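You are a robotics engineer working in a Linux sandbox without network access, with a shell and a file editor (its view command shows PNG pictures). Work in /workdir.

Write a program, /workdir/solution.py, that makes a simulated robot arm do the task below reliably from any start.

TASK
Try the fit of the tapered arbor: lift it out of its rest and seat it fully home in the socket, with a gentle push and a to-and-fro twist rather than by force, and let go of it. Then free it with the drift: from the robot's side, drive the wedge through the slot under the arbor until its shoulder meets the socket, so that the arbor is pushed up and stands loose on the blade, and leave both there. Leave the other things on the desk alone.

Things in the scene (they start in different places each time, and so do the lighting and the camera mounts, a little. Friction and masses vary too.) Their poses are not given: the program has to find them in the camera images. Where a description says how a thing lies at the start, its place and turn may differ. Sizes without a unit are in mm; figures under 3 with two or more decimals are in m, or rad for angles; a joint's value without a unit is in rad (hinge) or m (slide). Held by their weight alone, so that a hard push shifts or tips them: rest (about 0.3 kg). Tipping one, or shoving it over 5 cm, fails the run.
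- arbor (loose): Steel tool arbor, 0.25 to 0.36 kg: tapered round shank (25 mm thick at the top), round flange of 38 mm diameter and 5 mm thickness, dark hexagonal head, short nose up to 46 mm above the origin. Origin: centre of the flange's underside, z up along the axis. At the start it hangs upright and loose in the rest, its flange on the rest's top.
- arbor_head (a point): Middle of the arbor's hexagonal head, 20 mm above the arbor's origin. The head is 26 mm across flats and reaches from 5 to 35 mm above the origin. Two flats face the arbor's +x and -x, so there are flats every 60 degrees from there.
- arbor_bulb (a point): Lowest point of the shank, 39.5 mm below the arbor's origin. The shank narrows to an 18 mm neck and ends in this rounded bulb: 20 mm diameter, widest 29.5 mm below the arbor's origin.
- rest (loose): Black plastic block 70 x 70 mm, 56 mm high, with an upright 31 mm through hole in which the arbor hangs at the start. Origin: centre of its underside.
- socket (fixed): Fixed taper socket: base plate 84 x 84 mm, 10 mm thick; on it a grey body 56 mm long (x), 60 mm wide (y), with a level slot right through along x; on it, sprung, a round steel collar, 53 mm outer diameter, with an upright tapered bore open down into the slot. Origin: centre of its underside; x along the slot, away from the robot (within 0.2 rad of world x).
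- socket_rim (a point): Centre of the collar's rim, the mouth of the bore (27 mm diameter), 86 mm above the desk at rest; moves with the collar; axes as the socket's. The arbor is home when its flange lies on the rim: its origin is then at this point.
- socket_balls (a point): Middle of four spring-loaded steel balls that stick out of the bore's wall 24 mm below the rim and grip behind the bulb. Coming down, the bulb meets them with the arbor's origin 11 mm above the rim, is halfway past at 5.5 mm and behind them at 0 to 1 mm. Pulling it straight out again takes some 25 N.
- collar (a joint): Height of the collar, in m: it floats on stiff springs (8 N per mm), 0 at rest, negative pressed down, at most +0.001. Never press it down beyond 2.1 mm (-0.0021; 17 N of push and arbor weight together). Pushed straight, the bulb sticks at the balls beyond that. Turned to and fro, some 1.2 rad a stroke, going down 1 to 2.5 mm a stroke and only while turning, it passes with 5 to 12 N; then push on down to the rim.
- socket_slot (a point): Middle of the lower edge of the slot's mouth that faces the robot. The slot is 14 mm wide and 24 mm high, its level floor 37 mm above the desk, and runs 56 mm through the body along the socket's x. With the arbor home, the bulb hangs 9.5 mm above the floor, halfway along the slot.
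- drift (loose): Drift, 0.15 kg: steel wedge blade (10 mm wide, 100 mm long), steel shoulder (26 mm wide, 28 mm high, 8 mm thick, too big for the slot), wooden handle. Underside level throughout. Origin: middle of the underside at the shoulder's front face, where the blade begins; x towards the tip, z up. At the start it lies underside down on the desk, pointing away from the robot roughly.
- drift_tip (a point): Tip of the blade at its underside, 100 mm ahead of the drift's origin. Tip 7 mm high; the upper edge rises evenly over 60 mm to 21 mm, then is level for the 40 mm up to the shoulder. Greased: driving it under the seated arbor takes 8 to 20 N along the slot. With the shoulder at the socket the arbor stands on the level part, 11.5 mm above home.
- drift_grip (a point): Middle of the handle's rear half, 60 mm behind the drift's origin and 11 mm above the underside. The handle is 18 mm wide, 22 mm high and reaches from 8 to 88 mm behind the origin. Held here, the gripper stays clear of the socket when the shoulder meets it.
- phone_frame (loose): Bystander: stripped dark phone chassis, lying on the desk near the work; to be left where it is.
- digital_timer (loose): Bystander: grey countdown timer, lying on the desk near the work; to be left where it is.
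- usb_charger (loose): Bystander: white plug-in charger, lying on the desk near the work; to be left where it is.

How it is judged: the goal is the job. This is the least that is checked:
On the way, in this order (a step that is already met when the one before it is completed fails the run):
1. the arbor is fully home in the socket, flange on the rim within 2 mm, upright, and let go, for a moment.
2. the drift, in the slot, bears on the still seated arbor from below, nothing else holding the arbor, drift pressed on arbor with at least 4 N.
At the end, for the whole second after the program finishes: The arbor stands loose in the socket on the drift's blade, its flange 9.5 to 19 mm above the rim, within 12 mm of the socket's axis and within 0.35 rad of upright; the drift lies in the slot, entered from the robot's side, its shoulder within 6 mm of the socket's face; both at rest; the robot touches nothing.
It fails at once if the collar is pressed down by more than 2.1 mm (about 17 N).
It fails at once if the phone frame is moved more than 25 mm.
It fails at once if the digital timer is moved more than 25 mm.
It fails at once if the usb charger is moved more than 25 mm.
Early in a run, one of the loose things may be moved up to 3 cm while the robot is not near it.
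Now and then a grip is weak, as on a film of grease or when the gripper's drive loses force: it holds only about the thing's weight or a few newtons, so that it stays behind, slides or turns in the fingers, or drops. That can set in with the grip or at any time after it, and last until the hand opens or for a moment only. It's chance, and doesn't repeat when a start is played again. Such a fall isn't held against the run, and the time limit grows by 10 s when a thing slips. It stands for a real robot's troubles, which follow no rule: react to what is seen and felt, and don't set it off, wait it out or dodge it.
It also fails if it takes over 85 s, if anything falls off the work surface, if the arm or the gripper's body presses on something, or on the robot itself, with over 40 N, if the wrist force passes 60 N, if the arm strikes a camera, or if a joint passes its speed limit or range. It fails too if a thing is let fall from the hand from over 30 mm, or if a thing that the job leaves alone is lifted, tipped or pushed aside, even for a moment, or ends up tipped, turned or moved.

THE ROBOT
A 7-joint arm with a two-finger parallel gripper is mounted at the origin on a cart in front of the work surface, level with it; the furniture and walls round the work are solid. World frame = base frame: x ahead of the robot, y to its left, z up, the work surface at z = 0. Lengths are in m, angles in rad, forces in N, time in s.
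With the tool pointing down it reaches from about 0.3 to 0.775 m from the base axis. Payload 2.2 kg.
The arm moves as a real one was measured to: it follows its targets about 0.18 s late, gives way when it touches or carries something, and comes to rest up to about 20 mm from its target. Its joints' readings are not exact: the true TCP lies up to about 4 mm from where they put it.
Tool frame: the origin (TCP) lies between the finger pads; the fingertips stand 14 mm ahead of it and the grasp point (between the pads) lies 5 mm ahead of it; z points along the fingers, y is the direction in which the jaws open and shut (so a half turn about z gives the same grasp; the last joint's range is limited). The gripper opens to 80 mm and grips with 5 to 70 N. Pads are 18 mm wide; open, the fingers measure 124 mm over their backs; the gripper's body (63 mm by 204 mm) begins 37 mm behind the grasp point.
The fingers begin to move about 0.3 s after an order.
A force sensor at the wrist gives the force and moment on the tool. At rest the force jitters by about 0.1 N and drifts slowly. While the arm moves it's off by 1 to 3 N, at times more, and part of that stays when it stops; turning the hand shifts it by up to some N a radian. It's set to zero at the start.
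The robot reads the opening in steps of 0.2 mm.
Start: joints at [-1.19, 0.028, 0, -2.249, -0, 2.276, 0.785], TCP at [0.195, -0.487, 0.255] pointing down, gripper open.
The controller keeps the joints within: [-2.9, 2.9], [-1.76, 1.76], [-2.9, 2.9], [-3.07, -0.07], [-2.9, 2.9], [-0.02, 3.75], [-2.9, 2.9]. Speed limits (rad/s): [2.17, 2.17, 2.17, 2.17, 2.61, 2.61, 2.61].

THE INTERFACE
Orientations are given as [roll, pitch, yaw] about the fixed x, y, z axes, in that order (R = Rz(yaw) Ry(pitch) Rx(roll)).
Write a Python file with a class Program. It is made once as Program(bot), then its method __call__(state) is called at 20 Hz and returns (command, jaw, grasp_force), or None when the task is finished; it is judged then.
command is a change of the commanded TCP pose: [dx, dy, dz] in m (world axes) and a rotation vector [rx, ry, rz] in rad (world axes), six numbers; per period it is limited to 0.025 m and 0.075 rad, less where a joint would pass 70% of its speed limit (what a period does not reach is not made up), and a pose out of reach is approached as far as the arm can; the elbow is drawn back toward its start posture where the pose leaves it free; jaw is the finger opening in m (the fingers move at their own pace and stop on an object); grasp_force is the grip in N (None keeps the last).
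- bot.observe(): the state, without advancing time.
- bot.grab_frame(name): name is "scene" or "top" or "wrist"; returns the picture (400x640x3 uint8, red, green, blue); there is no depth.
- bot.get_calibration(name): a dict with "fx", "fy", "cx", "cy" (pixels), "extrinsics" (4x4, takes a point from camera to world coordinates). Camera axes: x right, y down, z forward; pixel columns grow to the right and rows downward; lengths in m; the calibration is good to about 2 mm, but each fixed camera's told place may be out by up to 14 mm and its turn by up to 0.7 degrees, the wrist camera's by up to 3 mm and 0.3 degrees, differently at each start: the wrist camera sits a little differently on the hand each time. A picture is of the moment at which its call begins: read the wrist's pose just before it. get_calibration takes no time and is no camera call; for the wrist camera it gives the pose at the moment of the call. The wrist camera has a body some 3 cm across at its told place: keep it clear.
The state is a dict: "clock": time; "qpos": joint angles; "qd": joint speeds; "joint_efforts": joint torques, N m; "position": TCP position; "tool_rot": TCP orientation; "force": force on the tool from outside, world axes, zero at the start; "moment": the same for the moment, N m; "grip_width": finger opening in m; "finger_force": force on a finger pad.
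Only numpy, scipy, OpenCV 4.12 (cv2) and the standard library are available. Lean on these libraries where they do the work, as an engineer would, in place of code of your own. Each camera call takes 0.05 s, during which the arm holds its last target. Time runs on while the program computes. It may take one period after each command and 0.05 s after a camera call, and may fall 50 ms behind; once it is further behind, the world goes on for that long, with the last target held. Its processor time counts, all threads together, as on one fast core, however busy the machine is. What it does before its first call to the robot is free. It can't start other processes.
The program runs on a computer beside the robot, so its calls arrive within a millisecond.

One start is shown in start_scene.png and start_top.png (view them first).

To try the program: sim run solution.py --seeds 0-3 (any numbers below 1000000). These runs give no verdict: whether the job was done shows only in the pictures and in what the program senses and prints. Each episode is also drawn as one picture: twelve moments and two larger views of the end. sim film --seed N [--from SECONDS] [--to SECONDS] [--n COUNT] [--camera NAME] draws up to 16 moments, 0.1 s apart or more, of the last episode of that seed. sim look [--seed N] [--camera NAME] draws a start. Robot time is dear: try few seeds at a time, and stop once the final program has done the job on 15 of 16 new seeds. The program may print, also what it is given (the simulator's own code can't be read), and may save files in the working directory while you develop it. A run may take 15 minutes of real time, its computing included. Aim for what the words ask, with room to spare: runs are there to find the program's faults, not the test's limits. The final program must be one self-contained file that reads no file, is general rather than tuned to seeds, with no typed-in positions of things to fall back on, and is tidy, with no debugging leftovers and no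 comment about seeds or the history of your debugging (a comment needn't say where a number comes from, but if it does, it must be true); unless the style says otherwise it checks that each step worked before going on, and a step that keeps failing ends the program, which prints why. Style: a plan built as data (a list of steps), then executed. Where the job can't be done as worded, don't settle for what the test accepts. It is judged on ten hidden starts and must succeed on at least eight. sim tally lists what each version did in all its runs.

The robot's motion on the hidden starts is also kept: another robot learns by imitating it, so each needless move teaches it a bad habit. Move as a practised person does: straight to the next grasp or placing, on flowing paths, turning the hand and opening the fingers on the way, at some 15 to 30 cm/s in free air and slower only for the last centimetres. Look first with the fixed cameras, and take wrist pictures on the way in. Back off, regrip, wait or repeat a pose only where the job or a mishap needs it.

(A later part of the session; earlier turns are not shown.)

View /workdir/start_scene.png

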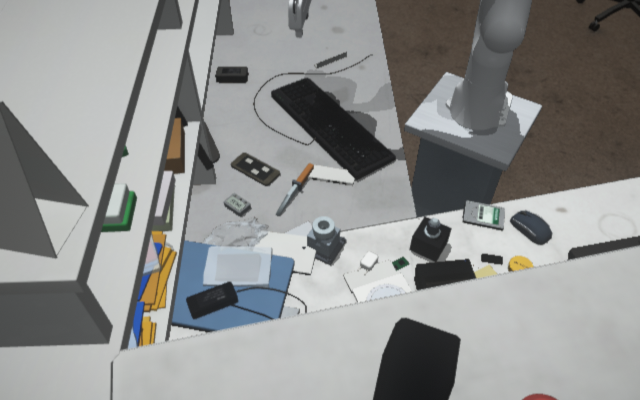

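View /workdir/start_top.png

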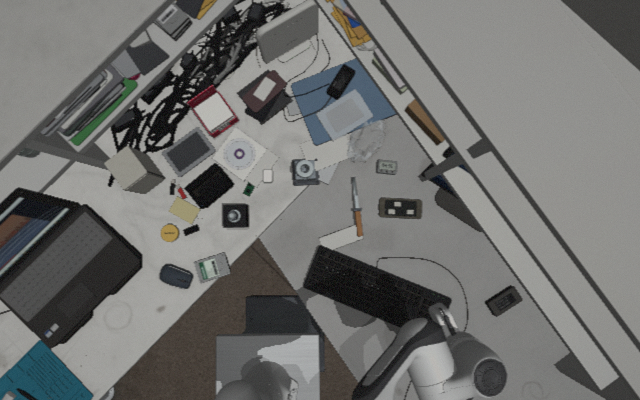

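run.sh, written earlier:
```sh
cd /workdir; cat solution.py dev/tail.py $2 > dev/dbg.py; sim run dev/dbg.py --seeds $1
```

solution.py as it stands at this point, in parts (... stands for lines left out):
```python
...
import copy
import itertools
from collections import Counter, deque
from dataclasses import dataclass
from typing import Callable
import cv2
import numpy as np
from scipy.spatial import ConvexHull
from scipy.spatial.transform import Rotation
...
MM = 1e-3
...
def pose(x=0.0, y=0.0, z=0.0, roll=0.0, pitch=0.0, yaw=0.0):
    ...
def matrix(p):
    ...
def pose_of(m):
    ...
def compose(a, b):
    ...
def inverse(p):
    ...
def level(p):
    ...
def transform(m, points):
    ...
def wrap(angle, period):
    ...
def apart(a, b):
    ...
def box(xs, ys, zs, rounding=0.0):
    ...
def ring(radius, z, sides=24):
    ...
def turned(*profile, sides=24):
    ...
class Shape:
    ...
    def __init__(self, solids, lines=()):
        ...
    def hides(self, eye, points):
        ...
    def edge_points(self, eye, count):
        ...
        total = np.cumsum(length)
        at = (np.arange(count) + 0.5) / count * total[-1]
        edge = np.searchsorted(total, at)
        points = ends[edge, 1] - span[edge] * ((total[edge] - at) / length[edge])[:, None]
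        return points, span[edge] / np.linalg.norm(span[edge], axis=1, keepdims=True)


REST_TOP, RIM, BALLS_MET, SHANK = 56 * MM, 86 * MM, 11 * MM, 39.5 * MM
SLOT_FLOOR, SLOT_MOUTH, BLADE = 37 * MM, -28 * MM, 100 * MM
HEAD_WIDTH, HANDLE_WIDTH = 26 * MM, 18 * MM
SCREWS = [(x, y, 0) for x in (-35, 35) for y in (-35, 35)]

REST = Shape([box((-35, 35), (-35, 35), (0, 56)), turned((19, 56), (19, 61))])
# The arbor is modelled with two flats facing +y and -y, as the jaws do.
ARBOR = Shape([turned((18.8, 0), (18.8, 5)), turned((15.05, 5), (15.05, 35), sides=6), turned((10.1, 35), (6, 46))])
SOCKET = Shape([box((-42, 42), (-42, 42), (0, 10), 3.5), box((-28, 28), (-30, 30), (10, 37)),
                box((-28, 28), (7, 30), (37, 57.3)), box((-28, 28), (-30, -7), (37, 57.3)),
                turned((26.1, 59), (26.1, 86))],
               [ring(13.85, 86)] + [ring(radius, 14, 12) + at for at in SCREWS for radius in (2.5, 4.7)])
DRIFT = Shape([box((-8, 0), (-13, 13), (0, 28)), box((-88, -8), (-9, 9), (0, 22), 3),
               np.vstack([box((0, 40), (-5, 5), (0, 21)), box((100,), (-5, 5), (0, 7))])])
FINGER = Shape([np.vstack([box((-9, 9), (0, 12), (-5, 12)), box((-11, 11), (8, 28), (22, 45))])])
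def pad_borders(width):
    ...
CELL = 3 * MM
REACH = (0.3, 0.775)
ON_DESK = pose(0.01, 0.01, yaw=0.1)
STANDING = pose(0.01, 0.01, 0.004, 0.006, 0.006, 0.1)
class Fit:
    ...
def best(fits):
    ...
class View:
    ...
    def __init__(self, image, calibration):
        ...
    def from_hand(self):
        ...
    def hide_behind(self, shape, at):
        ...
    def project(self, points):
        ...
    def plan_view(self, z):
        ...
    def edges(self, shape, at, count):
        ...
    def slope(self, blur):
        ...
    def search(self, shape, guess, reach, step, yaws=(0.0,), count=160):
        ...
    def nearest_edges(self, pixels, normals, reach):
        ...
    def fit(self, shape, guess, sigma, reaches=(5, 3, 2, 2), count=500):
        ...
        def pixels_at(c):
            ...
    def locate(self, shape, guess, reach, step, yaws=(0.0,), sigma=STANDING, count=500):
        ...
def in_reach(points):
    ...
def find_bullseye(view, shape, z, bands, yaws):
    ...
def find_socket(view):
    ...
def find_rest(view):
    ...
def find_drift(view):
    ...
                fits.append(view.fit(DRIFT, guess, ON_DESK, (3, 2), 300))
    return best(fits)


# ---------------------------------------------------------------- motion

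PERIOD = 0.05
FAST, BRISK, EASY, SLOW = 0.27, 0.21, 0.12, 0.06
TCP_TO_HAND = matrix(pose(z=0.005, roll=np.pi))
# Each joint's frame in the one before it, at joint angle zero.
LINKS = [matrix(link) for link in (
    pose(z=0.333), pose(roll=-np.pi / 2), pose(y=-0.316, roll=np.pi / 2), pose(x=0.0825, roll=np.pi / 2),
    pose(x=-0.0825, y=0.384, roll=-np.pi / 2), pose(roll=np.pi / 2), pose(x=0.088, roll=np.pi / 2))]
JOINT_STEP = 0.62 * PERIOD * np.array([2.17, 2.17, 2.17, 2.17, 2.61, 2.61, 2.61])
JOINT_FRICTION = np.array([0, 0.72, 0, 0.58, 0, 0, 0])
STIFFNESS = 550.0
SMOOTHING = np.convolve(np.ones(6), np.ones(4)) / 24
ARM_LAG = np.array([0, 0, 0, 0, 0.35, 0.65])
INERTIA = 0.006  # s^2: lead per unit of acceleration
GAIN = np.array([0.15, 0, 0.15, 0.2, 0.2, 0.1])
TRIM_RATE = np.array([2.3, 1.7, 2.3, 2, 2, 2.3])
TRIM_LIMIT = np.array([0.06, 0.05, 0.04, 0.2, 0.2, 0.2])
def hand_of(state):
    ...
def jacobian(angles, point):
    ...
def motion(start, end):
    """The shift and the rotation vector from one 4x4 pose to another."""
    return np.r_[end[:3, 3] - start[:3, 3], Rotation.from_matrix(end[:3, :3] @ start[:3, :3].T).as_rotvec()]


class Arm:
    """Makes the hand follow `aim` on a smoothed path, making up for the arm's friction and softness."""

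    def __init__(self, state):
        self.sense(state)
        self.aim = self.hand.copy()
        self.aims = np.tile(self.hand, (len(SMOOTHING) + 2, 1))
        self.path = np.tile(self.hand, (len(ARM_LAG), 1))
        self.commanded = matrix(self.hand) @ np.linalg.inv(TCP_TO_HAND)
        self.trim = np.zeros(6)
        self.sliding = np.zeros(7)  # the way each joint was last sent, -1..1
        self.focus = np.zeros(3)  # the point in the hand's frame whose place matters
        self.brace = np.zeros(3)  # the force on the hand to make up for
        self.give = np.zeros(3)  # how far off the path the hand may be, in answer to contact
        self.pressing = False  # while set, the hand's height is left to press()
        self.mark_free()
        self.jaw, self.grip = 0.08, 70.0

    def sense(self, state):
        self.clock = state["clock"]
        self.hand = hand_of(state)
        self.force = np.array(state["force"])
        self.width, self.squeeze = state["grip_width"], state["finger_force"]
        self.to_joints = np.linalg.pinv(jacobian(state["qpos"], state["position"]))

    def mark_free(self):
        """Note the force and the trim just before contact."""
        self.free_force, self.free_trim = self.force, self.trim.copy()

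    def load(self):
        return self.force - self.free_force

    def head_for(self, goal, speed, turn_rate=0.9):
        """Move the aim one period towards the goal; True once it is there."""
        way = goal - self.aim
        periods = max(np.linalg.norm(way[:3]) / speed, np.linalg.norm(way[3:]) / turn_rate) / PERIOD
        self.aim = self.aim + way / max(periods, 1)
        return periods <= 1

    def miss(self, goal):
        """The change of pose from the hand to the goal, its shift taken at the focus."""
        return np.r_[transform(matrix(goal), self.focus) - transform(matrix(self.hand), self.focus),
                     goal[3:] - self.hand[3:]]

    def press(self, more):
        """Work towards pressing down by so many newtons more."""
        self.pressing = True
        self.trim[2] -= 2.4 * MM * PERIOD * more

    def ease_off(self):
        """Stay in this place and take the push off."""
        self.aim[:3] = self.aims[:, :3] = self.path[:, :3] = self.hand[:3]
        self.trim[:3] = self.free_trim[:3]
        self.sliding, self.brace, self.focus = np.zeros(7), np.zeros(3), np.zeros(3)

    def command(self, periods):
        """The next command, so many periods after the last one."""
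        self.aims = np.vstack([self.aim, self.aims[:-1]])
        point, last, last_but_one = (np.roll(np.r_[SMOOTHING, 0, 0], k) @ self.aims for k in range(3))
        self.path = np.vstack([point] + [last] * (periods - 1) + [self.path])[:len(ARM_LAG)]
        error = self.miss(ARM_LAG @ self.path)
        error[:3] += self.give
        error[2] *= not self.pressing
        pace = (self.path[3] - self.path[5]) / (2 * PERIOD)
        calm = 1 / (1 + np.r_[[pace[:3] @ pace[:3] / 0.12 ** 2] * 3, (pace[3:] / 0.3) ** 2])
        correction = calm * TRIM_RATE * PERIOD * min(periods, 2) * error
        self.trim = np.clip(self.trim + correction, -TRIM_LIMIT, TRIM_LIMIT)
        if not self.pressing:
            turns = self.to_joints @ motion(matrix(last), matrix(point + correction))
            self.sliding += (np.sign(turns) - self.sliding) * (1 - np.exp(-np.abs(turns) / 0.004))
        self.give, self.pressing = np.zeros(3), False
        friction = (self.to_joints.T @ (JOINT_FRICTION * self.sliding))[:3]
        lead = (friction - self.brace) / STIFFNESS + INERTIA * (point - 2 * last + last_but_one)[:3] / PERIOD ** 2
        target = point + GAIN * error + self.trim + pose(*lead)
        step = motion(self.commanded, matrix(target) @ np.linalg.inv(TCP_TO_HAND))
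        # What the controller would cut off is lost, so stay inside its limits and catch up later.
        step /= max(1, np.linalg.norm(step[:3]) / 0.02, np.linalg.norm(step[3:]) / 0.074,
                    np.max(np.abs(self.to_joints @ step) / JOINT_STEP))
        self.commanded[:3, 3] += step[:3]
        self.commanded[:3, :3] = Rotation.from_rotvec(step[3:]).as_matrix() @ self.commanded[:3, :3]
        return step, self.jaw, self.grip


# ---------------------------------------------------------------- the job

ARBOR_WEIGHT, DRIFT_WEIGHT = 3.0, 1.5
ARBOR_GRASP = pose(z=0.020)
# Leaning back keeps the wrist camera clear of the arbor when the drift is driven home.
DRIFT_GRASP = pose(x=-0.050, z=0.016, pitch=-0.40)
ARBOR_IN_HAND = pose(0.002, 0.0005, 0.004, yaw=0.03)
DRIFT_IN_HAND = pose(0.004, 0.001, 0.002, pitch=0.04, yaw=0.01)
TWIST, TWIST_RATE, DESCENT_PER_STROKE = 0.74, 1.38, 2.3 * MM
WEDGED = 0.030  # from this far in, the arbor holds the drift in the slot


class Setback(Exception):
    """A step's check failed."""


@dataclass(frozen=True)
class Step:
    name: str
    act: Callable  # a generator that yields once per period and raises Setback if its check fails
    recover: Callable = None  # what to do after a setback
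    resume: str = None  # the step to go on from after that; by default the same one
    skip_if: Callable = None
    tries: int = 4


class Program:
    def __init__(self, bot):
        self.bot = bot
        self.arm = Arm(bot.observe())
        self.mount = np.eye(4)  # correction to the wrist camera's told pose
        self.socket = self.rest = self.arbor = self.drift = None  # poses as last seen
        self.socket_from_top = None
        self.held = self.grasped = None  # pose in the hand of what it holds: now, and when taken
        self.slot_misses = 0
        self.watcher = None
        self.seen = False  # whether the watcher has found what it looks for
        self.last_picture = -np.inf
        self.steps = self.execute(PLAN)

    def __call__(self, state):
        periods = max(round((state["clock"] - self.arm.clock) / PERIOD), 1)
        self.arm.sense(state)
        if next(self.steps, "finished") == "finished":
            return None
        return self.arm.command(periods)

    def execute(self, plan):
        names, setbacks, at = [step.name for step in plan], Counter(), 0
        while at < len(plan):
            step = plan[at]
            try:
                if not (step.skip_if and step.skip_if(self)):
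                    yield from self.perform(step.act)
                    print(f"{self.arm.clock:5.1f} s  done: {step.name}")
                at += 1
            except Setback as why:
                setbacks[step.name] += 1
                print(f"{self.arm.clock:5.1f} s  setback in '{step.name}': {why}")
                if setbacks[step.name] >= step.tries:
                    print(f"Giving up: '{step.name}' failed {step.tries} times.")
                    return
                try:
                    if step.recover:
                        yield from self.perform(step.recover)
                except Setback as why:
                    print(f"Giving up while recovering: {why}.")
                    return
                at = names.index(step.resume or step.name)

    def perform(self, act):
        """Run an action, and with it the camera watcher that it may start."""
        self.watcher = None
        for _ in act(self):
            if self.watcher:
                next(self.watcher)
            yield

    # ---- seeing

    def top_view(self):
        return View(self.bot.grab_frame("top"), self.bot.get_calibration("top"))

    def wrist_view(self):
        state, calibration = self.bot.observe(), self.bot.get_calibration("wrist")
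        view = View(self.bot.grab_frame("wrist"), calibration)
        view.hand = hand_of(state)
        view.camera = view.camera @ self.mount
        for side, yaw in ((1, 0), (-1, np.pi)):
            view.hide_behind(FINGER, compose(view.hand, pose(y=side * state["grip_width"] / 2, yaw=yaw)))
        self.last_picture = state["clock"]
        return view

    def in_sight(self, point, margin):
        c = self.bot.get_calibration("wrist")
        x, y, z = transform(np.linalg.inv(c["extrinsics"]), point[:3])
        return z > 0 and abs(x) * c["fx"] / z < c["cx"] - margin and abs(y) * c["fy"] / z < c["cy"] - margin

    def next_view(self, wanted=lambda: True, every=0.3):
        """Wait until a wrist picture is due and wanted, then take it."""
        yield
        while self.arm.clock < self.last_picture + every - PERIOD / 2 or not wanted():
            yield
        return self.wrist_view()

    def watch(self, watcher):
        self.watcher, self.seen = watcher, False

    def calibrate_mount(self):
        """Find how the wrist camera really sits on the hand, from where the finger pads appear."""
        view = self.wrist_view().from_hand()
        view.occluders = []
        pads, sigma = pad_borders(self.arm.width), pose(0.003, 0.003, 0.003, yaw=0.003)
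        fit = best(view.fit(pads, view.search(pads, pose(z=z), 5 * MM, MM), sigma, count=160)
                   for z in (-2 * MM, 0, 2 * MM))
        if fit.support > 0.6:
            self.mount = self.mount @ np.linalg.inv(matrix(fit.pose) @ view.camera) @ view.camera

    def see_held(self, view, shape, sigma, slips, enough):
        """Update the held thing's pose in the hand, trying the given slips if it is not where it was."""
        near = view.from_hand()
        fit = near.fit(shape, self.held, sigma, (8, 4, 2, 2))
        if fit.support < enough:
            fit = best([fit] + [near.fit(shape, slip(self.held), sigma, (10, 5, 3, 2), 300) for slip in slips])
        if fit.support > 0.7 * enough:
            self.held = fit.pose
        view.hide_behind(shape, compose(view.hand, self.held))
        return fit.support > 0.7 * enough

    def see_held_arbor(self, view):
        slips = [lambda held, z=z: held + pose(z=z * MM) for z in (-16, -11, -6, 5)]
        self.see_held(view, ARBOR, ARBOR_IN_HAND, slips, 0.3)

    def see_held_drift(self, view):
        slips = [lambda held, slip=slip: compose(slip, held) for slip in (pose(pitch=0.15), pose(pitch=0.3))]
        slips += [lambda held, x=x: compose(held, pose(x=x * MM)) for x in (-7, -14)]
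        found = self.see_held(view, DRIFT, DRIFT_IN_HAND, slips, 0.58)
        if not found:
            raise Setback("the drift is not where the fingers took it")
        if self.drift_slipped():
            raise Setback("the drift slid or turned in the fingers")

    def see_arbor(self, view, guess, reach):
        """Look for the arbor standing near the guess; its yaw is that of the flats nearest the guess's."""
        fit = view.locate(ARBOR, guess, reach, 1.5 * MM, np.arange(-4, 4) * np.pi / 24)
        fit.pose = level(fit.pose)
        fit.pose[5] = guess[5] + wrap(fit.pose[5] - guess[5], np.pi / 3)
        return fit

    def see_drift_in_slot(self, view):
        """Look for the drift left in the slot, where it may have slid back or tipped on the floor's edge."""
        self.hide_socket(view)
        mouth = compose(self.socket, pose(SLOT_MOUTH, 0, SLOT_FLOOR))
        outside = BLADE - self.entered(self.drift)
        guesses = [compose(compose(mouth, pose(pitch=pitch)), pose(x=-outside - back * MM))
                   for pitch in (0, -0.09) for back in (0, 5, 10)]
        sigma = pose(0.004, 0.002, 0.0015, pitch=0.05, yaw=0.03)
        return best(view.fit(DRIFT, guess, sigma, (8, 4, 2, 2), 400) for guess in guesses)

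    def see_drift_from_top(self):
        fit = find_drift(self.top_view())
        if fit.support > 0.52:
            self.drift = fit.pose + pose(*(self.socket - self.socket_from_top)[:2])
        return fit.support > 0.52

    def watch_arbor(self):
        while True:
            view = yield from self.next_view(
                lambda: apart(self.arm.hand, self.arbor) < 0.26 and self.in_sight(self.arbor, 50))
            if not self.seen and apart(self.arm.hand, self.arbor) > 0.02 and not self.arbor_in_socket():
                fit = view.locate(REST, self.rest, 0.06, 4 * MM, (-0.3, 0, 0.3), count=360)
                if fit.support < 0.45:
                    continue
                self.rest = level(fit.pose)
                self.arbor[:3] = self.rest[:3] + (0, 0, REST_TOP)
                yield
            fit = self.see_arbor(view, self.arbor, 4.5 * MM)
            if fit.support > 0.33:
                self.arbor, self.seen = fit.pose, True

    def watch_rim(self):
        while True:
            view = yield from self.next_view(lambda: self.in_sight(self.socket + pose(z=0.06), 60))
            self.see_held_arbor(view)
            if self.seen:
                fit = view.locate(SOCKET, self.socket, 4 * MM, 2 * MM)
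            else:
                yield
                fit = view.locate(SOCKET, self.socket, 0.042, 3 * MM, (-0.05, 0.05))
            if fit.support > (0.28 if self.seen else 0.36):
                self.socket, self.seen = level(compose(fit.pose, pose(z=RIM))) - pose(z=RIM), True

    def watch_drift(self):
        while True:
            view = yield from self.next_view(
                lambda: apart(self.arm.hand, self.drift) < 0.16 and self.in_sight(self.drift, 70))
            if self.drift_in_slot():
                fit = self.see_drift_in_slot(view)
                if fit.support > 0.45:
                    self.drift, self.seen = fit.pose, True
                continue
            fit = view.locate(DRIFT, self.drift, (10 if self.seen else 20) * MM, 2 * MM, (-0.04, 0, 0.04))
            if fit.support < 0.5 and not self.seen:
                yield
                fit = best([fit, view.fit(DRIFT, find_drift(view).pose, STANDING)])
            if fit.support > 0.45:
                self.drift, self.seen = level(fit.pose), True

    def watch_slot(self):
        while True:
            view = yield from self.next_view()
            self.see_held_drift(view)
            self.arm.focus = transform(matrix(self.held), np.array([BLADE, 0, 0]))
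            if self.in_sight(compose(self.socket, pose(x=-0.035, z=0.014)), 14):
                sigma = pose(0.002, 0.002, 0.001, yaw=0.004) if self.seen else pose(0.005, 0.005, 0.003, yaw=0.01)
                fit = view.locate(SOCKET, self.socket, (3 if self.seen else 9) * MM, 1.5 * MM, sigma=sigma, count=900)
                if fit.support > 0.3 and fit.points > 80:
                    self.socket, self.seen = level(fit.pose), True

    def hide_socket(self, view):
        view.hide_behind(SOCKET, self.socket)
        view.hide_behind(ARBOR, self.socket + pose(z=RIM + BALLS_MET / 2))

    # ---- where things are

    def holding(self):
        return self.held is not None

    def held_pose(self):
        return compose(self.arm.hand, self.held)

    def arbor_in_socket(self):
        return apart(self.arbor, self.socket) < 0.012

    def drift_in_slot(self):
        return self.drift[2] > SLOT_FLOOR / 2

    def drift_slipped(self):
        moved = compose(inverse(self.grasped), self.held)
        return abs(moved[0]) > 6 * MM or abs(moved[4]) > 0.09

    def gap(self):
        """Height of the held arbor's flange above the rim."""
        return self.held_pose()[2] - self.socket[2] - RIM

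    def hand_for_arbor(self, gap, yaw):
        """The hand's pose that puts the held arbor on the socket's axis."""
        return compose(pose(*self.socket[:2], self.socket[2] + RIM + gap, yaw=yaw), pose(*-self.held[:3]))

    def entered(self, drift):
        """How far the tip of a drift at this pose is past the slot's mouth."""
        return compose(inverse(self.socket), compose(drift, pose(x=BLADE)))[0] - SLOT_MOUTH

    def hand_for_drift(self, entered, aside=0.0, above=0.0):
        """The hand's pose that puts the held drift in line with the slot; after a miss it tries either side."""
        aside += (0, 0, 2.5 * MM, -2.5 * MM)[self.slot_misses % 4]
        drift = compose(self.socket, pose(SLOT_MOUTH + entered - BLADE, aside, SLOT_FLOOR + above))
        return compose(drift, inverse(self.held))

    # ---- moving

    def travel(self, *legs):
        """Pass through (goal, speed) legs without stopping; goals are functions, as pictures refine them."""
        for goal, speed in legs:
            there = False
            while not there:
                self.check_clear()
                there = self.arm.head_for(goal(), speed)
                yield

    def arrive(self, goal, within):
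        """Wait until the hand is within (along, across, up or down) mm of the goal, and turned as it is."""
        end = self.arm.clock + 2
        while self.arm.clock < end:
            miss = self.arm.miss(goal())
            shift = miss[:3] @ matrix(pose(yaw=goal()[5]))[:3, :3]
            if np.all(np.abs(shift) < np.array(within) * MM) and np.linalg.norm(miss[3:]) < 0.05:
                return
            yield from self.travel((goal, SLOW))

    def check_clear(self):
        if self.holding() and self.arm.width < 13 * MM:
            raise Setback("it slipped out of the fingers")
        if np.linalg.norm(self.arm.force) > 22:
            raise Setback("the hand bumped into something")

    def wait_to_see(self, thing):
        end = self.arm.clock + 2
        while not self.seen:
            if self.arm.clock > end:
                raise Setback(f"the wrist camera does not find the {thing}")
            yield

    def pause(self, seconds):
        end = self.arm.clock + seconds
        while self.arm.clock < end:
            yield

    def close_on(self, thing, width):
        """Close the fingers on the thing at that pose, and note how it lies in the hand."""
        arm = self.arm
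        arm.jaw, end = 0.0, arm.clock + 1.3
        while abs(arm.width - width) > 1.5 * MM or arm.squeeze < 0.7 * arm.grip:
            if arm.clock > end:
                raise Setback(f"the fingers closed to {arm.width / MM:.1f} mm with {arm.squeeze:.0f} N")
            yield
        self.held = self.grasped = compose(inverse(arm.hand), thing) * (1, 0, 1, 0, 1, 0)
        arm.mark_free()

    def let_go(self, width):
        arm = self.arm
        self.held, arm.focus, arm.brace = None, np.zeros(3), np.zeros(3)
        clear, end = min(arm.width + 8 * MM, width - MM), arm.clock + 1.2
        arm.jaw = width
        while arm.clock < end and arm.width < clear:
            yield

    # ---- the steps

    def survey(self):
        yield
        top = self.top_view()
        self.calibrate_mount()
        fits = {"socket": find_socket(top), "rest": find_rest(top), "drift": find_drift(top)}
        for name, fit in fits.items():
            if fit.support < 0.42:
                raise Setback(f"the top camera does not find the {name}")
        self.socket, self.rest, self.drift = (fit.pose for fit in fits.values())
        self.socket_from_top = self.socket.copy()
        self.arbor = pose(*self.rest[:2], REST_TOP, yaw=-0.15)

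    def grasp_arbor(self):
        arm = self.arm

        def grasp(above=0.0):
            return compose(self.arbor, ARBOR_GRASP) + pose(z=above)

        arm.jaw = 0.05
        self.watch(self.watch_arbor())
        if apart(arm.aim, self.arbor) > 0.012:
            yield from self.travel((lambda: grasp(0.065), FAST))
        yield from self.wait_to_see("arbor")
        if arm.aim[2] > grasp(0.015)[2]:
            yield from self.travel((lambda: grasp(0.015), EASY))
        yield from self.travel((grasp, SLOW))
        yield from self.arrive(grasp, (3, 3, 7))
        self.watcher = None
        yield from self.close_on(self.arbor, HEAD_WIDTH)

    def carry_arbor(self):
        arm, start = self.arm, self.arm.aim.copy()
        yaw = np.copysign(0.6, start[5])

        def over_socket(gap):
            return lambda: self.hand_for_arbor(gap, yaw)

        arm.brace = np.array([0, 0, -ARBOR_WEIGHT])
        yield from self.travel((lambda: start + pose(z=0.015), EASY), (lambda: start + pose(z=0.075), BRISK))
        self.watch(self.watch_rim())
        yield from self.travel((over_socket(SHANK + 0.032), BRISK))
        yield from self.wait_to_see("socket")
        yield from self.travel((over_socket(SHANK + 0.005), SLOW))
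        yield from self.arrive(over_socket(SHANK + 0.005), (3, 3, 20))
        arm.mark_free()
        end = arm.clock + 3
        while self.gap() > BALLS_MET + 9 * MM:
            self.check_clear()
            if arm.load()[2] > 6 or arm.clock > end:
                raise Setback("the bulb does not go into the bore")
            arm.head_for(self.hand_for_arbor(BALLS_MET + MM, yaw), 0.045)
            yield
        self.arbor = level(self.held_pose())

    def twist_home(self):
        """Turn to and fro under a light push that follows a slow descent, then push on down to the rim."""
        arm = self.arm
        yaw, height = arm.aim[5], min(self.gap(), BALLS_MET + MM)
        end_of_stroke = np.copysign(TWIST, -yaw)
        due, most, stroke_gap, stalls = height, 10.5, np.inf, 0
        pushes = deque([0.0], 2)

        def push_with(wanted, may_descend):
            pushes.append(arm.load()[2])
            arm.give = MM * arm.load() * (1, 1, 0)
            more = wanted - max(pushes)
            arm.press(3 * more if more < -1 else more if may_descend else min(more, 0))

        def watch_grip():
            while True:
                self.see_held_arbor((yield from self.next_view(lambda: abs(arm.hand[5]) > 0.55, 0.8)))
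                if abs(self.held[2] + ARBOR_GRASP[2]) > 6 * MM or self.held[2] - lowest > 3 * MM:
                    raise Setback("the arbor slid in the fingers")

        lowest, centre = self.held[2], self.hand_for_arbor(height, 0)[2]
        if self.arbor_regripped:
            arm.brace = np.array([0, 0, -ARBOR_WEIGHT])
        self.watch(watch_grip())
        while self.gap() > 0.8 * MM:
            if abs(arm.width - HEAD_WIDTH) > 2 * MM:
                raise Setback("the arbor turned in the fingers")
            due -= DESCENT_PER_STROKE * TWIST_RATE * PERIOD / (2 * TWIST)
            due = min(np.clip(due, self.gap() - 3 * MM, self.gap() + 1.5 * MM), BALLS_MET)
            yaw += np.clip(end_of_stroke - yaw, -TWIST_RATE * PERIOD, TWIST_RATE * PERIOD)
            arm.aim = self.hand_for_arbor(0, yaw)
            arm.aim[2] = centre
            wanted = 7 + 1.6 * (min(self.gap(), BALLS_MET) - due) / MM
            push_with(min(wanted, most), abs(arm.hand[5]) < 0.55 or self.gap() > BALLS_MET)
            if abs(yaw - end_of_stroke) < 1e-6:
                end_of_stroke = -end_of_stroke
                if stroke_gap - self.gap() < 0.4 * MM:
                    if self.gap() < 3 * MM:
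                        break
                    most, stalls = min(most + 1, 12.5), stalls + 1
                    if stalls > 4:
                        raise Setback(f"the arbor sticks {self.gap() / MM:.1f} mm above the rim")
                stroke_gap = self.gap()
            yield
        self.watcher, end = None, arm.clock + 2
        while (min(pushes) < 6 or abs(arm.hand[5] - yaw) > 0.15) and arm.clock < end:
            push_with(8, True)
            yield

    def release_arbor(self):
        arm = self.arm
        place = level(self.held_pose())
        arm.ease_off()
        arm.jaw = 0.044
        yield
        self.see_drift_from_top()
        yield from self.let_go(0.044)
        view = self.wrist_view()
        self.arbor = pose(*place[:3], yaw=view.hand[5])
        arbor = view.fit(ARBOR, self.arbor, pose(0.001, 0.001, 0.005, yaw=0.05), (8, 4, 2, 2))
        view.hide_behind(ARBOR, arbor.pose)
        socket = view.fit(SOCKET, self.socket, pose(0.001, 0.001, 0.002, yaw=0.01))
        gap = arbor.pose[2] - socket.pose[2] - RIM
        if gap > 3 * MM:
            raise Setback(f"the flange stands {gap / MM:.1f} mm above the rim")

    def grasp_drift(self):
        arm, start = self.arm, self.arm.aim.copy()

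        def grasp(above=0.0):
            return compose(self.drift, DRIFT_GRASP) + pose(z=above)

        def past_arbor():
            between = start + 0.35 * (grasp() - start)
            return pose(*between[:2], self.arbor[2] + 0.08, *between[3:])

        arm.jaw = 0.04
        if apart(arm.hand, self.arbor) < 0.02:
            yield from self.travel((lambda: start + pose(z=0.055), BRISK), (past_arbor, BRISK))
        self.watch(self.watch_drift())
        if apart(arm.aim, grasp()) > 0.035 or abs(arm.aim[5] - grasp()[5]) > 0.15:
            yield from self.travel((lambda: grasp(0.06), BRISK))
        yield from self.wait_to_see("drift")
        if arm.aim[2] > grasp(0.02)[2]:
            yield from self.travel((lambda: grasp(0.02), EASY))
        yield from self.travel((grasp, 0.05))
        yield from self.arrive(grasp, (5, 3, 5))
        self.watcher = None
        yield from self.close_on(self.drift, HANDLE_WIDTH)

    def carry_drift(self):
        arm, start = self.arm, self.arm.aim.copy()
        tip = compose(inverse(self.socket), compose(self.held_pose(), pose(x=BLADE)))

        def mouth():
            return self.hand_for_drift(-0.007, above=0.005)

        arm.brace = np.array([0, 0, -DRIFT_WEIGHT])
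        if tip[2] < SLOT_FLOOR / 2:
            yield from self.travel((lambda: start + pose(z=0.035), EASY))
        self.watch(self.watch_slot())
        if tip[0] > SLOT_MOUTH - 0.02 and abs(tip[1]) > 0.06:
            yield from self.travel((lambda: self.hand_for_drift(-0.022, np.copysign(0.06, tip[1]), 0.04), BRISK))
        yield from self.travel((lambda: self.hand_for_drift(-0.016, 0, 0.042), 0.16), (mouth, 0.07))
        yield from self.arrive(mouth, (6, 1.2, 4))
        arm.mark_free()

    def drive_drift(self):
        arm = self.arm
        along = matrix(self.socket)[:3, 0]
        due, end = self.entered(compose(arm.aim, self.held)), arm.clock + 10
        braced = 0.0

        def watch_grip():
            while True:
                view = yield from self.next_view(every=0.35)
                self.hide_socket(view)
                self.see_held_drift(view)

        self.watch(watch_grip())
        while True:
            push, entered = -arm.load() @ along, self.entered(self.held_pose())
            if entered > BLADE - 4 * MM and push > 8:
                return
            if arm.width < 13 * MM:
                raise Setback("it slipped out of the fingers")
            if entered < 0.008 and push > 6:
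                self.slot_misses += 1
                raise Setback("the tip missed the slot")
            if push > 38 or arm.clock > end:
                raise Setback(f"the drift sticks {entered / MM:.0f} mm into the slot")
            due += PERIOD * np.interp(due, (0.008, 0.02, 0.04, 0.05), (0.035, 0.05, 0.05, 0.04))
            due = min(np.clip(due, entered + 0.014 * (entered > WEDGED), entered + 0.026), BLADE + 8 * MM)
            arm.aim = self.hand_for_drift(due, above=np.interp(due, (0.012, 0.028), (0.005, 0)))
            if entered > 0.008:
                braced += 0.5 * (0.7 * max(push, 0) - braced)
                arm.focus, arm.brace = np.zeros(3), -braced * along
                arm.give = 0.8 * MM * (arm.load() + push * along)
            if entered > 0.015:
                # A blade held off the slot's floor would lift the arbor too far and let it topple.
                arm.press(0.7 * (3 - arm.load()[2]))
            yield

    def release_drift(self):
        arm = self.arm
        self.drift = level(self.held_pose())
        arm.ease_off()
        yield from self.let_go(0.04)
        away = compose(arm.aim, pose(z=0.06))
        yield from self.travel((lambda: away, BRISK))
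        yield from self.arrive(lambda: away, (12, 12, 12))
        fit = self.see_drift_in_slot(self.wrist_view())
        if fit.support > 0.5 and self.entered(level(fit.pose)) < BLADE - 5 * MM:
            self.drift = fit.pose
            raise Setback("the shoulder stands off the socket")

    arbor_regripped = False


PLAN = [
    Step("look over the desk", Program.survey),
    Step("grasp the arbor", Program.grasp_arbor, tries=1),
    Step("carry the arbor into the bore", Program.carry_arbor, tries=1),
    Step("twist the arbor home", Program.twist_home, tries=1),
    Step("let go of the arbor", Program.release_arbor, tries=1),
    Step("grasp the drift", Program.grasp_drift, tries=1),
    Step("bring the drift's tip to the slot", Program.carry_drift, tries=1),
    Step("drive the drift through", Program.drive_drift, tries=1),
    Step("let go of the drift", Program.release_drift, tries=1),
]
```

```bash
cd /workdir && python3 - <<'E'
s=open('dev/part1.py').read()
def rep(a,b,n=1):
    global s
    assert s.count(a)==n,(s.count(a),a)
    s=s.replace(a,b)
def between(a,b,new):
    global s
    i=s.index(a); j=s.index(b,i); s=s[:i]+new+s[j:]

rep("REST_TOP, RIM, BALLS_MET, SHANK = 56 * MM, 86 * MM, 11 * MM, 39.5 * MM","REST_TOP, RIM, BALLS_MET, BULB, SHANK = 56 * MM, 86 * MM, 11 * MM, 29.5 * MM, 39.5 * MM")
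rep('''        self.width, self.squeeze = state["grip_width"], state["finger_force"]
''','''        self.width, self.squeeze = state["grip_width"], state["finger_force"]
        if self.squeeze > 0.7 * GRIP:
            self.last_firm = self.clock
''')
rep('''    def __init__(self, state):
        self.sense(state)
''','''    def __init__(self, state):
        self.last_firm = -np.inf  # when the fingers last squeezed as hard as they should
        self.sense(state)
''')
rep("        self.jaw, self.grip = 0.08, 70.0\n","        self.jaw = self.width\n")
rep("return step, self.jaw, self.grip","return step, self.jaw, GRIP")
rep("FAST, BRISK, EASY, SLOW = 0.27, 0.21, 0.12, 0.06\n","FAST, BRISK, EASY, SLOW = 0.27, 0.21, 0.12, 0.06\nGRIP = 70.0\n")
rep("        self.drift_lies_flat = True\n","        self.drift_place = None  # where the drift last lay on the desk\n        self.drift_lies_flat = True\n")
between("    def execute(self, plan):","    def perform(self, act):",'''    def execute(self, plan):
        names, setbacks = [step.name for step in plan], Counter()
        at, recovering = 0, False
        while at < len(plan):
            step = plan[at]
            try:
                if recovering:
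                    if step.recover:
                        yield from self.perform(step.recover)
                    at, recovering = names.index(step.resume or step.name), False
                    continue
                if not (step.skip_if and step.skip_if(self)):
                    yield from self.perform(step.act)
                    print(f"{self.arm.clock:5.1f} s  done: {step.name}")
                at += 1
            except Setback as why:
                setbacks[step.name] += 1
                print(f"{self.arm.clock:5.1f} s  setback in '{step.name}': {why}")
                if setbacks[step.name] >= step.tries:
                    print(f"Giving up: '{step.name}' failed {step.tries} times.")
                    return
                self.arm.halt()
                recovering = True

''')
between("    def see_held_drift(self, view):","    def see_arbor_in_bore",'''    def see_held_drift(self, view):
        slipped = [compose(pose(pitch=pitch), self.held) for pitch in (-0.1, 0.1, 0.2, 0.3, 0.45, 0.6)]
        slipped += [compose(self.held, pose(x=x * MM)) for x in (-6, -12, -18)]
        return self.see_held(view, DRIFT, DRIFT_IN_HAND, slipped, 0.55)

''')
between("        outside = BLADE - self.entered(self.drift)","    def see_drift_from_top",'''        outside = max(BLADE - self.entered(self.drift), 0)
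        sigma = pose(0.004, 0.002, 0.0015, pitch=0.05, yaw=0.03)

        def fits(backs):
            for pitch, back in itertools.product((0, -0.09), backs):
                guess = compose(compose(mouth, pose(pitch=pitch)), pose(x=-outside - back * MM))
                yield view.fit(DRIFT, guess, sigma, (8, 4, 2, 2), 400)

        fit = best(fits((0, 5)))
        return fit if fit.support > 0.62 else best([fit, *fits(range(10, 40, 5))])

''')
rep("if not self.seen and apart(self.arm.hand, self.arbor) > 0.02:","if not self.seen and np.linalg.norm(self.arm.hand[:3] - self.arbor[:3]) > 0.07:")
between("    def watch_rim(self):","            if self.seen:\n",'''    def watch_rim(self):
        """Follow the arbor in the hand and, once it is in sight, the socket."""
        while True:
            view = yield from self.next_view()
            self.see_held_arbor(view)
            if self.over_rest() and self.grasped[2] - self.held[2] > 4 * MM:
                raise Setback("the arbor slides in the fingers")
            if not self.in_sight(self.socket + pose(z=0.06), 60):
                continue
''')
between("    def watch_slot(self):","    # ---- where things are",'''    def watch_slot(self):
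        """Follow the drift in the hand and, until the tip is in, the socket."""
        rough, unseen = abs(self.tip(self.held_pose())[1]) > 0.02, 0
        while True:
            view = yield from self.next_view()
            entering = not self.in_slot(self.held_pose(), 0.005)
            if not entering:
                self.hide_socket(view)
            unseen = 0 if self.see_held_drift(view) else unseen + 1
            if unseen > 1:
                if entering:  # take it that the tip has dropped to the desk
                    droop = np.arcsin(np.clip((view.hand[2] - DRIFT_GRASP[2]) / (BLADE - DRIFT_GRASP[0]), 0.2, 1))
                    self.held = compose(pose(pitch=droop), self.grasped)
                raise Setback("the drift is not where the fingers took it")
            if self.drift_slipped():
                raise Setback("the drift slid or turned in the fingers")
            if entering and self.in_sight(compose(self.socket, pose(x=-0.042, z=0.005)), 20):
                sigma = pose(0.005, 0.005, 0.003, yaw=0.01) if rough else pose(0.002, 0.002, 0.001, yaw=0.003)
                fit = view.locate(SOCKET, self.socket, (9 if rough else 3) * MM, 1.5 * MM, sigma=sigma, count=1500)
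                if fit.support > 0.3 and fit.points > (130 if rough else 70):
                    self.socket, rough = level(fit.pose), False

''')
rep('''    def arbor_in_socket(self):
''','''    def over_rest(self):
        return apart(self.arm.hand, self.rest) < 0.012

    def arbor_in_socket(self):
''')
rep('''    def hand_for_drift(self, entered''','''    def drift_slipped(self):
        """Whether it needs a new grasp. Part way in, the slot's floor carries a drooping tip well enough."""
        slid, *_, turned_by, _ = np.abs(inverse(self.held) - inverse(self.grasped))
        part_way = self.in_slot(self.held_pose(), 0.005) and not self.in_slot(self.held_pose())
        return slid > 6 * MM or (turned_by > 0.12 and not part_way)

    def hand_for_drift(self, entered''')
s+='''
    # ---- moving

    def travel(self, *legs):
        """Pass through (goal, speed) legs without stopping; goals are functions, as pictures refine them."""
        for goal, speed in legs:
            there = False
            while not there:
                self.check_hand()
                there = self.arm.head_for(goal(), speed)
                yield

    def arrive(self, goal, within):
        """Wait until the hand is within (along, across, up or down) mm of the goal, and turned as it is."""
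        end = self.arm.clock + 2
        while self.arm.clock < end:
            miss = self.arm.miss(goal())
            shift = miss[:3] @ matrix(pose(yaw=goal()[5]))[:3, :3]
            if np.all(np.abs(shift) < np.array(within) * MM) and np.linalg.norm(miss[3:]) < 0.05:
                return
            yield from self.travel((goal, SLOW))

    def rise(self, height):
        above = self.arm.aim + pose(z=height)
        yield from self.travel((lambda: above, EASY))
        yield from self.arrive(lambda: above, (15, 15, 15))

    def set_down(self, goal, clearance):
        """Carry the held thing over the goal, at that clearance if it has left it, and lower it until it bears."""
        arm, start = self.arm, self.arm.aim.copy()
        if apart(start, goal) > 0.012:
            above = goal + pose(z=max(clearance, start[2] - goal[2]))
            yield from self.travel((lambda: start + pose(z=above[2] - start[2]), EASY), (lambda: above, BRISK))
            yield from self.arrive(lambda: above, (4, 4, 15))
        arm.mark_free()
        end = arm.clock + 3
        while arm.miss(goal)[2] < -1.5 * MM and arm.load()[2] < 10 and arm.clock < end:
            arm.head_for(goal, SLOW)
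            yield
        arm.ease_off()

    def check_hand(self):
        if self.held is not None and not self.holding():
            raise Setback("it slipped out of the fingers")
        if np.linalg.norm(self.arm.force) > 22 and self.arm.aim[2] <= self.arm.hand[2] + 0.01:
            raise Setback("the hand bumped into something")

    def wait_to_see(self, thing):
        end = self.arm.clock + 1.5
        while not self.seen:
            if self.arm.clock > end:
                raise Setback(f"the wrist camera does not find the {thing}")
            yield

    def close_on(self, thing, width, weight):
        """Close the fingers on the thing at that pose, and note how it lies in the hand."""
        arm, self.watcher = self.arm, None
        arm.mark_free(weight)
        arm.jaw, end = 0.0, arm.clock + 1.2
        while abs(arm.width - width) > 1.5 * MM or arm.last_firm < arm.clock:
            if arm.clock > end:
                raise Setback(f"the fingers closed to {arm.width / MM:.1f} mm with {arm.squeeze:.0f} N")
            yield
        self.held = self.grasped = compose(inverse(arm.hand), thing) * (1, 0, 1, 0, 1, 0)

    def let_go(self, width):
        """Open the fingers and wait until they are clear of a thing of that width."""
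        arm = self.arm
        self.held, arm.focus, arm.brace = None, np.zeros(3), np.zeros(3)
        arm.jaw, end = width + 0.02, arm.clock + 1.5
        while arm.clock < end and arm.width < width + 8 * MM:
            yield

    # ---- the steps

    def survey(self):
        yield
        top = self.top_view()
        self.calibrate_mount()
        fits = {"socket": find_socket(top), "rest": find_rest(top), "drift": find_drift(top)}
        for name, fit in fits.items():
            if fit.support < 0.42:
                raise Setback(f"the top camera does not find the {name}")
        self.socket, self.rest, self.drift = (fit.pose for fit in fits.values())
        self.socket_from_top = self.socket.copy()
        self.arbor = pose(*self.rest[:2], REST_TOP, yaw=-0.15)

    def grasp_arbor(self):
        arm = self.arm

        def grasp(above=0.0):
            return level(compose(self.arbor, ARBOR_GRASP)) + pose(z=above)

        arm.jaw = 0.05
        self.watch(self.watch_arbor())
        if apart(arm.aim, self.arbor) > 0.012:
            yield from self.travel((lambda: grasp(0.065), FAST))
        yield from self.wait_to_see("arbor")
        if arm.aim[2] > grasp(0.015)[2]:
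            yield from self.travel((lambda: grasp(0.015), EASY))
        yield from self.travel((grasp, SLOW))
        yield from self.arrive(grasp, (3, 3, 7))
        yield from self.close_on(self.arbor, HEAD_WIDTH, ARBOR_WEIGHT)
        if self.arbor_in_socket():
            self.see_held(self.wrist_view(), ARBOR, ARBOR_IN_HAND + pose(pitch=0.05), [], 0.3)

    def carry_arbor(self):
        arm, start = self.arm, self.arm.aim.copy()
        yaw = np.copysign(0.6, start[5])

        def over_socket(gap):
            return lambda: self.hand_for_arbor(gap, yaw)

        def lifted(height):
            if self.over_rest() and arm.clock > arm.last_firm + 0.22:
                raise Setback("the grip has gone weak")
            return start + pose(z=height)

        arm.brace = np.array([0, 0, -ARBOR_WEIGHT])
        self.watch(self.watch_rim())
        if self.over_rest():
            yield from self.travel((lambda: lifted(0.015), EASY), (lambda: lifted(0.075), BRISK))
        yield from self.travel((over_socket(SHANK + 0.032), BRISK))
        yield from self.wait_to_see("socket")
        yield from self.travel((over_socket(SHANK + 0.005), SLOW))
        yield from self.arrive(over_socket(SHANK + 0.005), (3, 3, 20))
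        arm.mark_free()
        end = arm.clock + 3
        while self.gap() > IN_BORE:
            self.check_hand()
            if arm.load()[2] > 6 or arm.clock > end:
                raise Setback("the bulb does not go into the bore")
            arm.head_for(self.hand_for_arbor(BALLS_MET + MM, yaw), 0.045)
            yield

    def twist_home(self):
        """Turn to and fro under a light push that follows a slow descent, then push on down to the rim."""
        arm = self.arm
        yaw, due = arm.aim[5], BALLS_MET
        height = self.hand_for_arbor(min(self.gap(), BALLS_MET + MM), yaw)[2]
        end_of_stroke = np.copysign(TWIST, -yaw)
        most, stroke_gap, stalls = 10.5, np.inf, 0
        pushes = deque([0.0], 2)

        def push_with(wanted, may_descend):
            pushes.append(arm.load()[2])
            arm.give = MM * arm.load() * (1, 1, 0)
            more = wanted - max(pushes)
            arm.press(3 * more if more < -1 else more if may_descend else min(more, 0))

        def watch_grip():
            while True:
                self.see_held_arbor((yield from self.next_view(lambda: abs(arm.hand[5]) > 0.55, 0.8)))

        def home():
            if self.gap() > 0.8 * MM:
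                return False
            self.see_held_arbor(self.wrist_view())  # the fingers may have slid down instead
            return self.gap() < 2 * MM

        self.watch(watch_grip())
        while not home():
            if abs(arm.width - HEAD_WIDTH) > 2 * MM or self.held[2] < -0.033:
                raise Setback("the fingers have lost their hold on the flats")
            due -= DESCENT_PER_STROKE * TWIST_RATE * PERIOD / (2 * TWIST)
            due = min(np.clip(due, self.gap() - 3 * MM, self.gap() + 1.5 * MM), BALLS_MET)
            yaw += np.clip(end_of_stroke - yaw, -TWIST_RATE * PERIOD, TWIST_RATE * PERIOD)
            arm.aim = self.hand_for_arbor(0, yaw)
            arm.aim[2] = height
            wanted = 7 + 1.6 * (min(self.gap(), BALLS_MET) - due) / MM
            push_with(min(wanted, most), abs(arm.hand[5]) < 0.55 or self.gap() > BALLS_MET)
            if abs(yaw - end_of_stroke) < 1e-6:
                end_of_stroke = -end_of_stroke
                if stroke_gap - self.gap() < 0.4 * MM:
                    if self.gap() < 3 * MM:
                        break
                    most, stalls = min(most + 1, 12.5), stalls + 1
                    if stalls > 4:
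                        raise Setback(f"the arbor sticks {self.gap() / MM:.1f} mm above the rim")
                stroke_gap = self.gap()
            yield
        self.watcher, end = None, arm.clock + 2
        while (min(pushes) < 6 or abs(arm.hand[5] - yaw) > 0.15) and arm.clock < end:
            push_with(8, True)
            yield

    def release_arbor(self):
        arm = self.arm
        place = self.held_pose()[:3]
        arm.ease_off()
        arm.jaw = HEAD_WIDTH + 0.02
        yield
        self.see_drift_from_top()
        yield from self.let_go(HEAD_WIDTH)
        view = self.wrist_view()
        arbor = view.fit(ARBOR, pose(*place, yaw=view.hand[5]), pose(0.001, 0.001, 0.005, yaw=0.05), (8, 4, 2, 2))
        self.arbor = arbor.pose
        view.hide_behind(ARBOR, arbor.pose)
        socket = view.fit(SOCKET, self.socket, pose(0.001, 0.001, 0.002, yaw=0.01))
        gap = arbor.pose[2] - socket.pose[2] - RIM
        if gap > 2.5 * MM:
            raise Setback(f"the flange stands {gap / MM:.1f} mm above the rim")

    def grasp_drift(self):
        arm, start = self.arm, self.arm.aim.copy()

        def grasp(above=0.0):
            return compose(self.drift, DRIFT_GRASP) + pose(z=above)

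        def past_arbor():
            between = start + 0.35 * (grasp() - start)
            return pose(*between[:2], self.arbor[2] + 0.08, *between[3:])

        def come_over():
            if apart(arm.aim, grasp()) > 0.035 or abs(arm.aim[5] - grasp()[5]) > 0.15:
                yield from self.travel((lambda: grasp(0.06), BRISK))

        arm.jaw = 0.04
        if apart(arm.hand, self.arbor) < 0.02:
            yield from self.travel((lambda: start + pose(z=0.055), BRISK), (past_arbor, BRISK))
        self.watch(self.watch_drift())
        yield from come_over()
        yield from self.wait_to_see("drift")
        yield from come_over()
        if arm.aim[2] > grasp(0.02)[2]:
            yield from self.travel((lambda: grasp(0.02), EASY))
        yield from self.travel((grasp, 0.05))
        yield from self.arrive(grasp, (5, 3, 5))
        yield from self.close_on(self.drift, HANDLE_WIDTH, DRIFT_WEIGHT)
        if not self.drift_in_slot():
            self.drift_place = self.drift
        # One picture cannot tell pitch from yaw, so fix the yaw now, while the pitch is known.
        view = self.wrist_view()
        self.hide_socket(view)
        self.see_held(view, DRIFT, pose(0.004, 0.001, 0.002, yaw=0.01), [], 0.55)
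        self.grasped = self.held

    def carry_drift(self):
        arm, start = self.arm, self.arm.aim.copy()
        entered, aside, above = self.tip(self.held_pose())

        def tip_at(entered, aside_by, above):
            return lambda: self.hand_for_drift(entered, np.copysign(aside_by, aside), above)

        arm.brace = np.array([0, 0, -DRIFT_WEIGHT])
        arm.focus = compose(self.held, pose(x=BLADE))[:3]
        self.watch(self.watch_slot())
        if above < -0.01:
            yield from self.travel((lambda: start + pose(z=0.035), EASY))
        if entered > -0.02 and abs(aside) > 0.06:
            yield from self.travel((tip_at(-0.022, 0.06, 0.04), BRISK))
        if abs(aside) > 0.022:
            yield from self.travel((tip_at(-0.018, 0.022, 0.038), 0.18), (tip_at(-0.013, 0, 0.016), 0.085))
        yield from self.travel((tip_at(-0.007, 0, 0.006), 0.045))
        yield from self.arrive(tip_at(-0.007, 0, 0.006), (6, 1.2, 5))
        arm.mark_free()

    def drive_drift(self):
        arm = self.arm
        along = matrix(self.socket)[:3, 0]
        due, end = self.entered(compose(arm.aim, self.held)), arm.clock + 10
        braced = 0.0
        self.watch(self.watch_slot())
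        while True:
            push, entered = -arm.load() @ along, self.entered(self.held_pose())
            if entered > BLADE - 4 * MM and push > 8:
                return
            if not self.holding():
                raise Setback("it slipped out of the fingers")
            if entered < 0.008 and push > 6:
                self.slot_misses += 1
                raise Setback("the tip missed the slot")
            if push > 38 or arm.clock > end:
                raise Setback(f"the drift sticks {entered / MM:.0f} mm into the slot")
            due += PERIOD * np.interp(due, (0.008, 0.02, 0.04, 0.05), (0.035, 0.05, 0.05, 0.04))
            due = min(np.clip(due, entered + 0.014 * (entered > WEDGED), entered + 0.026), BLADE + 8 * MM)
            arm.aim = self.hand_for_drift(due, above=np.interp(due, (0.012, 0.028), (0.006, 0)))
            if entered > 0.008:
                braced += 0.5 * (0.7 * max(push, 0) - braced)
                arm.focus, arm.brace = np.zeros(3), -braced * along
                arm.give = 0.8 * MM * (arm.load() + push * along)
            if entered > 0.015:
                # A blade held off the slot's floor would lift the arbor too far and let it topple.
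                arm.press(0.7 * (3 - arm.load()[2]))
            yield

    def release_drift(self):
        arm = self.arm
        self.drift = level(self.held_pose())
        arm.ease_off()
        yield from self.let_go(HANDLE_WIDTH)
        away = compose(arm.aim, pose(z=0.06))
        yield from self.travel((lambda: away, BRISK))
        yield from self.arrive(lambda: away, (12, 12, 12))
        fit = self.see_drift_in_slot(self.wrist_view())
        if fit.support < 0.45:
            raise Setback("the drift is not to be seen in the slot")
        self.drift = fit.pose
        if self.entered(level(fit.pose)) < BLADE - 5 * MM:
            raise Setback("the shoulder stands off the socket")

    # ---- the recoveries

    def back_off_arbor(self):
        """Open after a poor grasp; rise for another look after anything else."""
        yield from self.let_go(HEAD_WIDTH) if self.arm.jaw == 0 else self.rise(0.04)

    def back_off_drift(self):
        if self.arm.jaw == 0:
            yield from self.let_go(HANDLE_WIDTH)
        else:
            yield from self.rise(0.04)
            self.see_drift_from_top()

    def rescue_arbor(self):
        """Leave the arbor in the rest or the bore for a new grasp; if it is held elsewhere, lift it clear."""
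        at_socket = apart(self.held_pose(), self.socket) < 0.012
        if at_socket and (self.gap() < IN_BORE or not self.holding()):
            self.arbor = self.socket * (1, 1, 1, 0, 0, 0) + pose(
                z=RIM + np.clip(self.gap(), 0, BALLS_MET), yaw=self.arm.aim[5])
            self.arm.ease_off()
        elif self.holding() and apart(self.arm.hand, self.rest) < 0.03:
            yield from self.set_down(level(compose(self.arbor, inverse(self.held))), SHANK + 0.015)
        elif self.holding():
            yield from self.rise(0.03)
            return
        yield from self.let_go(HEAD_WIDTH)

    def rescue_drift(self):
        """Leave the drift in the slot or on the desk for a new grasp, unless it is still held well."""
        drift, desk = self.held_pose(), self.drift_place[2]
        if self.in_slot(drift):
            self.drift = drift
            self.arm.ease_off()
            yield from self.let_go(HANDLE_WIDTH)
        elif not self.holding():
            self.drift, self.drift_lies_flat = pose(*drift[:2], desk, yaw=drift[5]), False
            self.held = None
            self.arm.jaw = 0.04
            yield from self.rise(max(0.11 - self.arm.aim[2], 0))
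        elif self.drift_slipped():
            yield from self.lay_drift_down()
            yield from self.let_go(HANDLE_WIDTH)

    def lay_drift_down(self):
        """Put the drift back where it lay; but if its tip has dropped to the desk, do not drag it there."""
        entered, aside, _ = self.tip(self.held_pose())
        if entered > -0.015 and abs(aside) < 0.045:
            clear = self.arm.aim + pose(*matrix(self.socket)[:3, 0] * (-0.022 - entered))
            yield from self.travel((lambda: clear, SLOW))
            yield from self.arrive(lambda: clear, (5, 10, 10))
            self.see_held_drift(self.wrist_view())
        tip, desk = compose(self.held_pose(), pose(x=BLADE)), self.drift_place[2]
        self.drift = self.drift_place
        if tip[2] < desk + 0.01:
            self.drift = compose(pose(*tip[:2], desk, yaw=tip[5]), pose(x=-BLADE))
            self.drift_lies_flat = apart(self.drift, self.drift_place) < 0.02
        clearance = 0.0 if tip[2] < desk + 0.01 else 0.04 + self.arm.hand[2] - tip[2] - DRIFT_GRASP[2]
        yield from self.set_down(compose(self.drift, inverse(self.grasped)), clearance)


PLAN = [
    Step("look over the desk", Program.survey),
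    Step("grasp the arbor", Program.grasp_arbor, Program.back_off_arbor, skip_if=Program.holding),
    Step("carry the arbor into the bore", Program.carry_arbor, Program.rescue_arbor, "grasp the arbor",
         skip_if=Program.arbor_in_socket),
    Step("twist the arbor home", Program.twist_home, Program.rescue_arbor, "grasp the arbor"),
    Step("let go of the arbor", Program.release_arbor, resume="grasp the arbor"),
    Step("grasp the drift", Program.grasp_drift, Program.back_off_drift, skip_if=Program.holding),
    Step("bring the drift's tip to the slot", Program.carry_drift, Program.rescue_drift, "grasp the drift",
         skip_if=lambda program: program.in_slot(program.held_pose(), 0.012)),
    Step("drive the drift through", Program.drive_drift, Program.rescue_drift, "grasp the drift", tries=6),
    Step("let go of the drift", Program.release_drift, resume="grasp the drift"),
]
'''
open('solution.py','w').write(s)
E
python3 -c "import solution"; mkdir -p old; mv data/run_* old/; sh dev/run.sh 6-7
```

```text
seed 6: ran (28.05 s, 0.1 s of it while the program computed)
  peaks (forces smoothed over 0.04 s; joint_speed as a share of its limit): {'wrist_N': 17.72, 'joint_speed': 0.48}
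  printed:
    /workdir/data/run_1799217269510736.pkl
      0.1 s  done: look over the desk
      4.7 s  done: grasp the arbor
      8.8 s  done: carry the arbor into the bore
     14.4 s  done: twist the arbor home
     14.9 s  done: let go of the arbor
     18.9 s  done: grasp the drift
     22.2 s  done: bring the drift's tip to the slot
     25.6 s  done: drive the drift through
     26.7 s  done: let go of the drift
seed 7: ran (28.95 s, 0.1 s of it while the program computed)
  peaks (forces smoothed over 0.04 s; joint_speed as a share of its limit): {'wrist_N': 18.32, 'joint_speed': 0.49}
  printed:
    /workdir/data/run_1799217269373995.pkl
      0.1 s  done: look over the desk
      4.7 s  done: grasp the arbor
      8.8 s  done: carry the arbor into the bore
     14.9 s  done: twist the arbor home
     15.3 s  done: let go of the arbor
     19.6 s  done: grasp the drift
     23.1 s  done: bring the drift's tip to the slot
     26.4 s  done: drive the drift through
     27.6 s  done: let go of the drift
seed 6 drawn, picture: /workdir/pics/film_17_6.png
seed 7 drawn, picture: /workdir/pics/film_17_7.png
2 run
```

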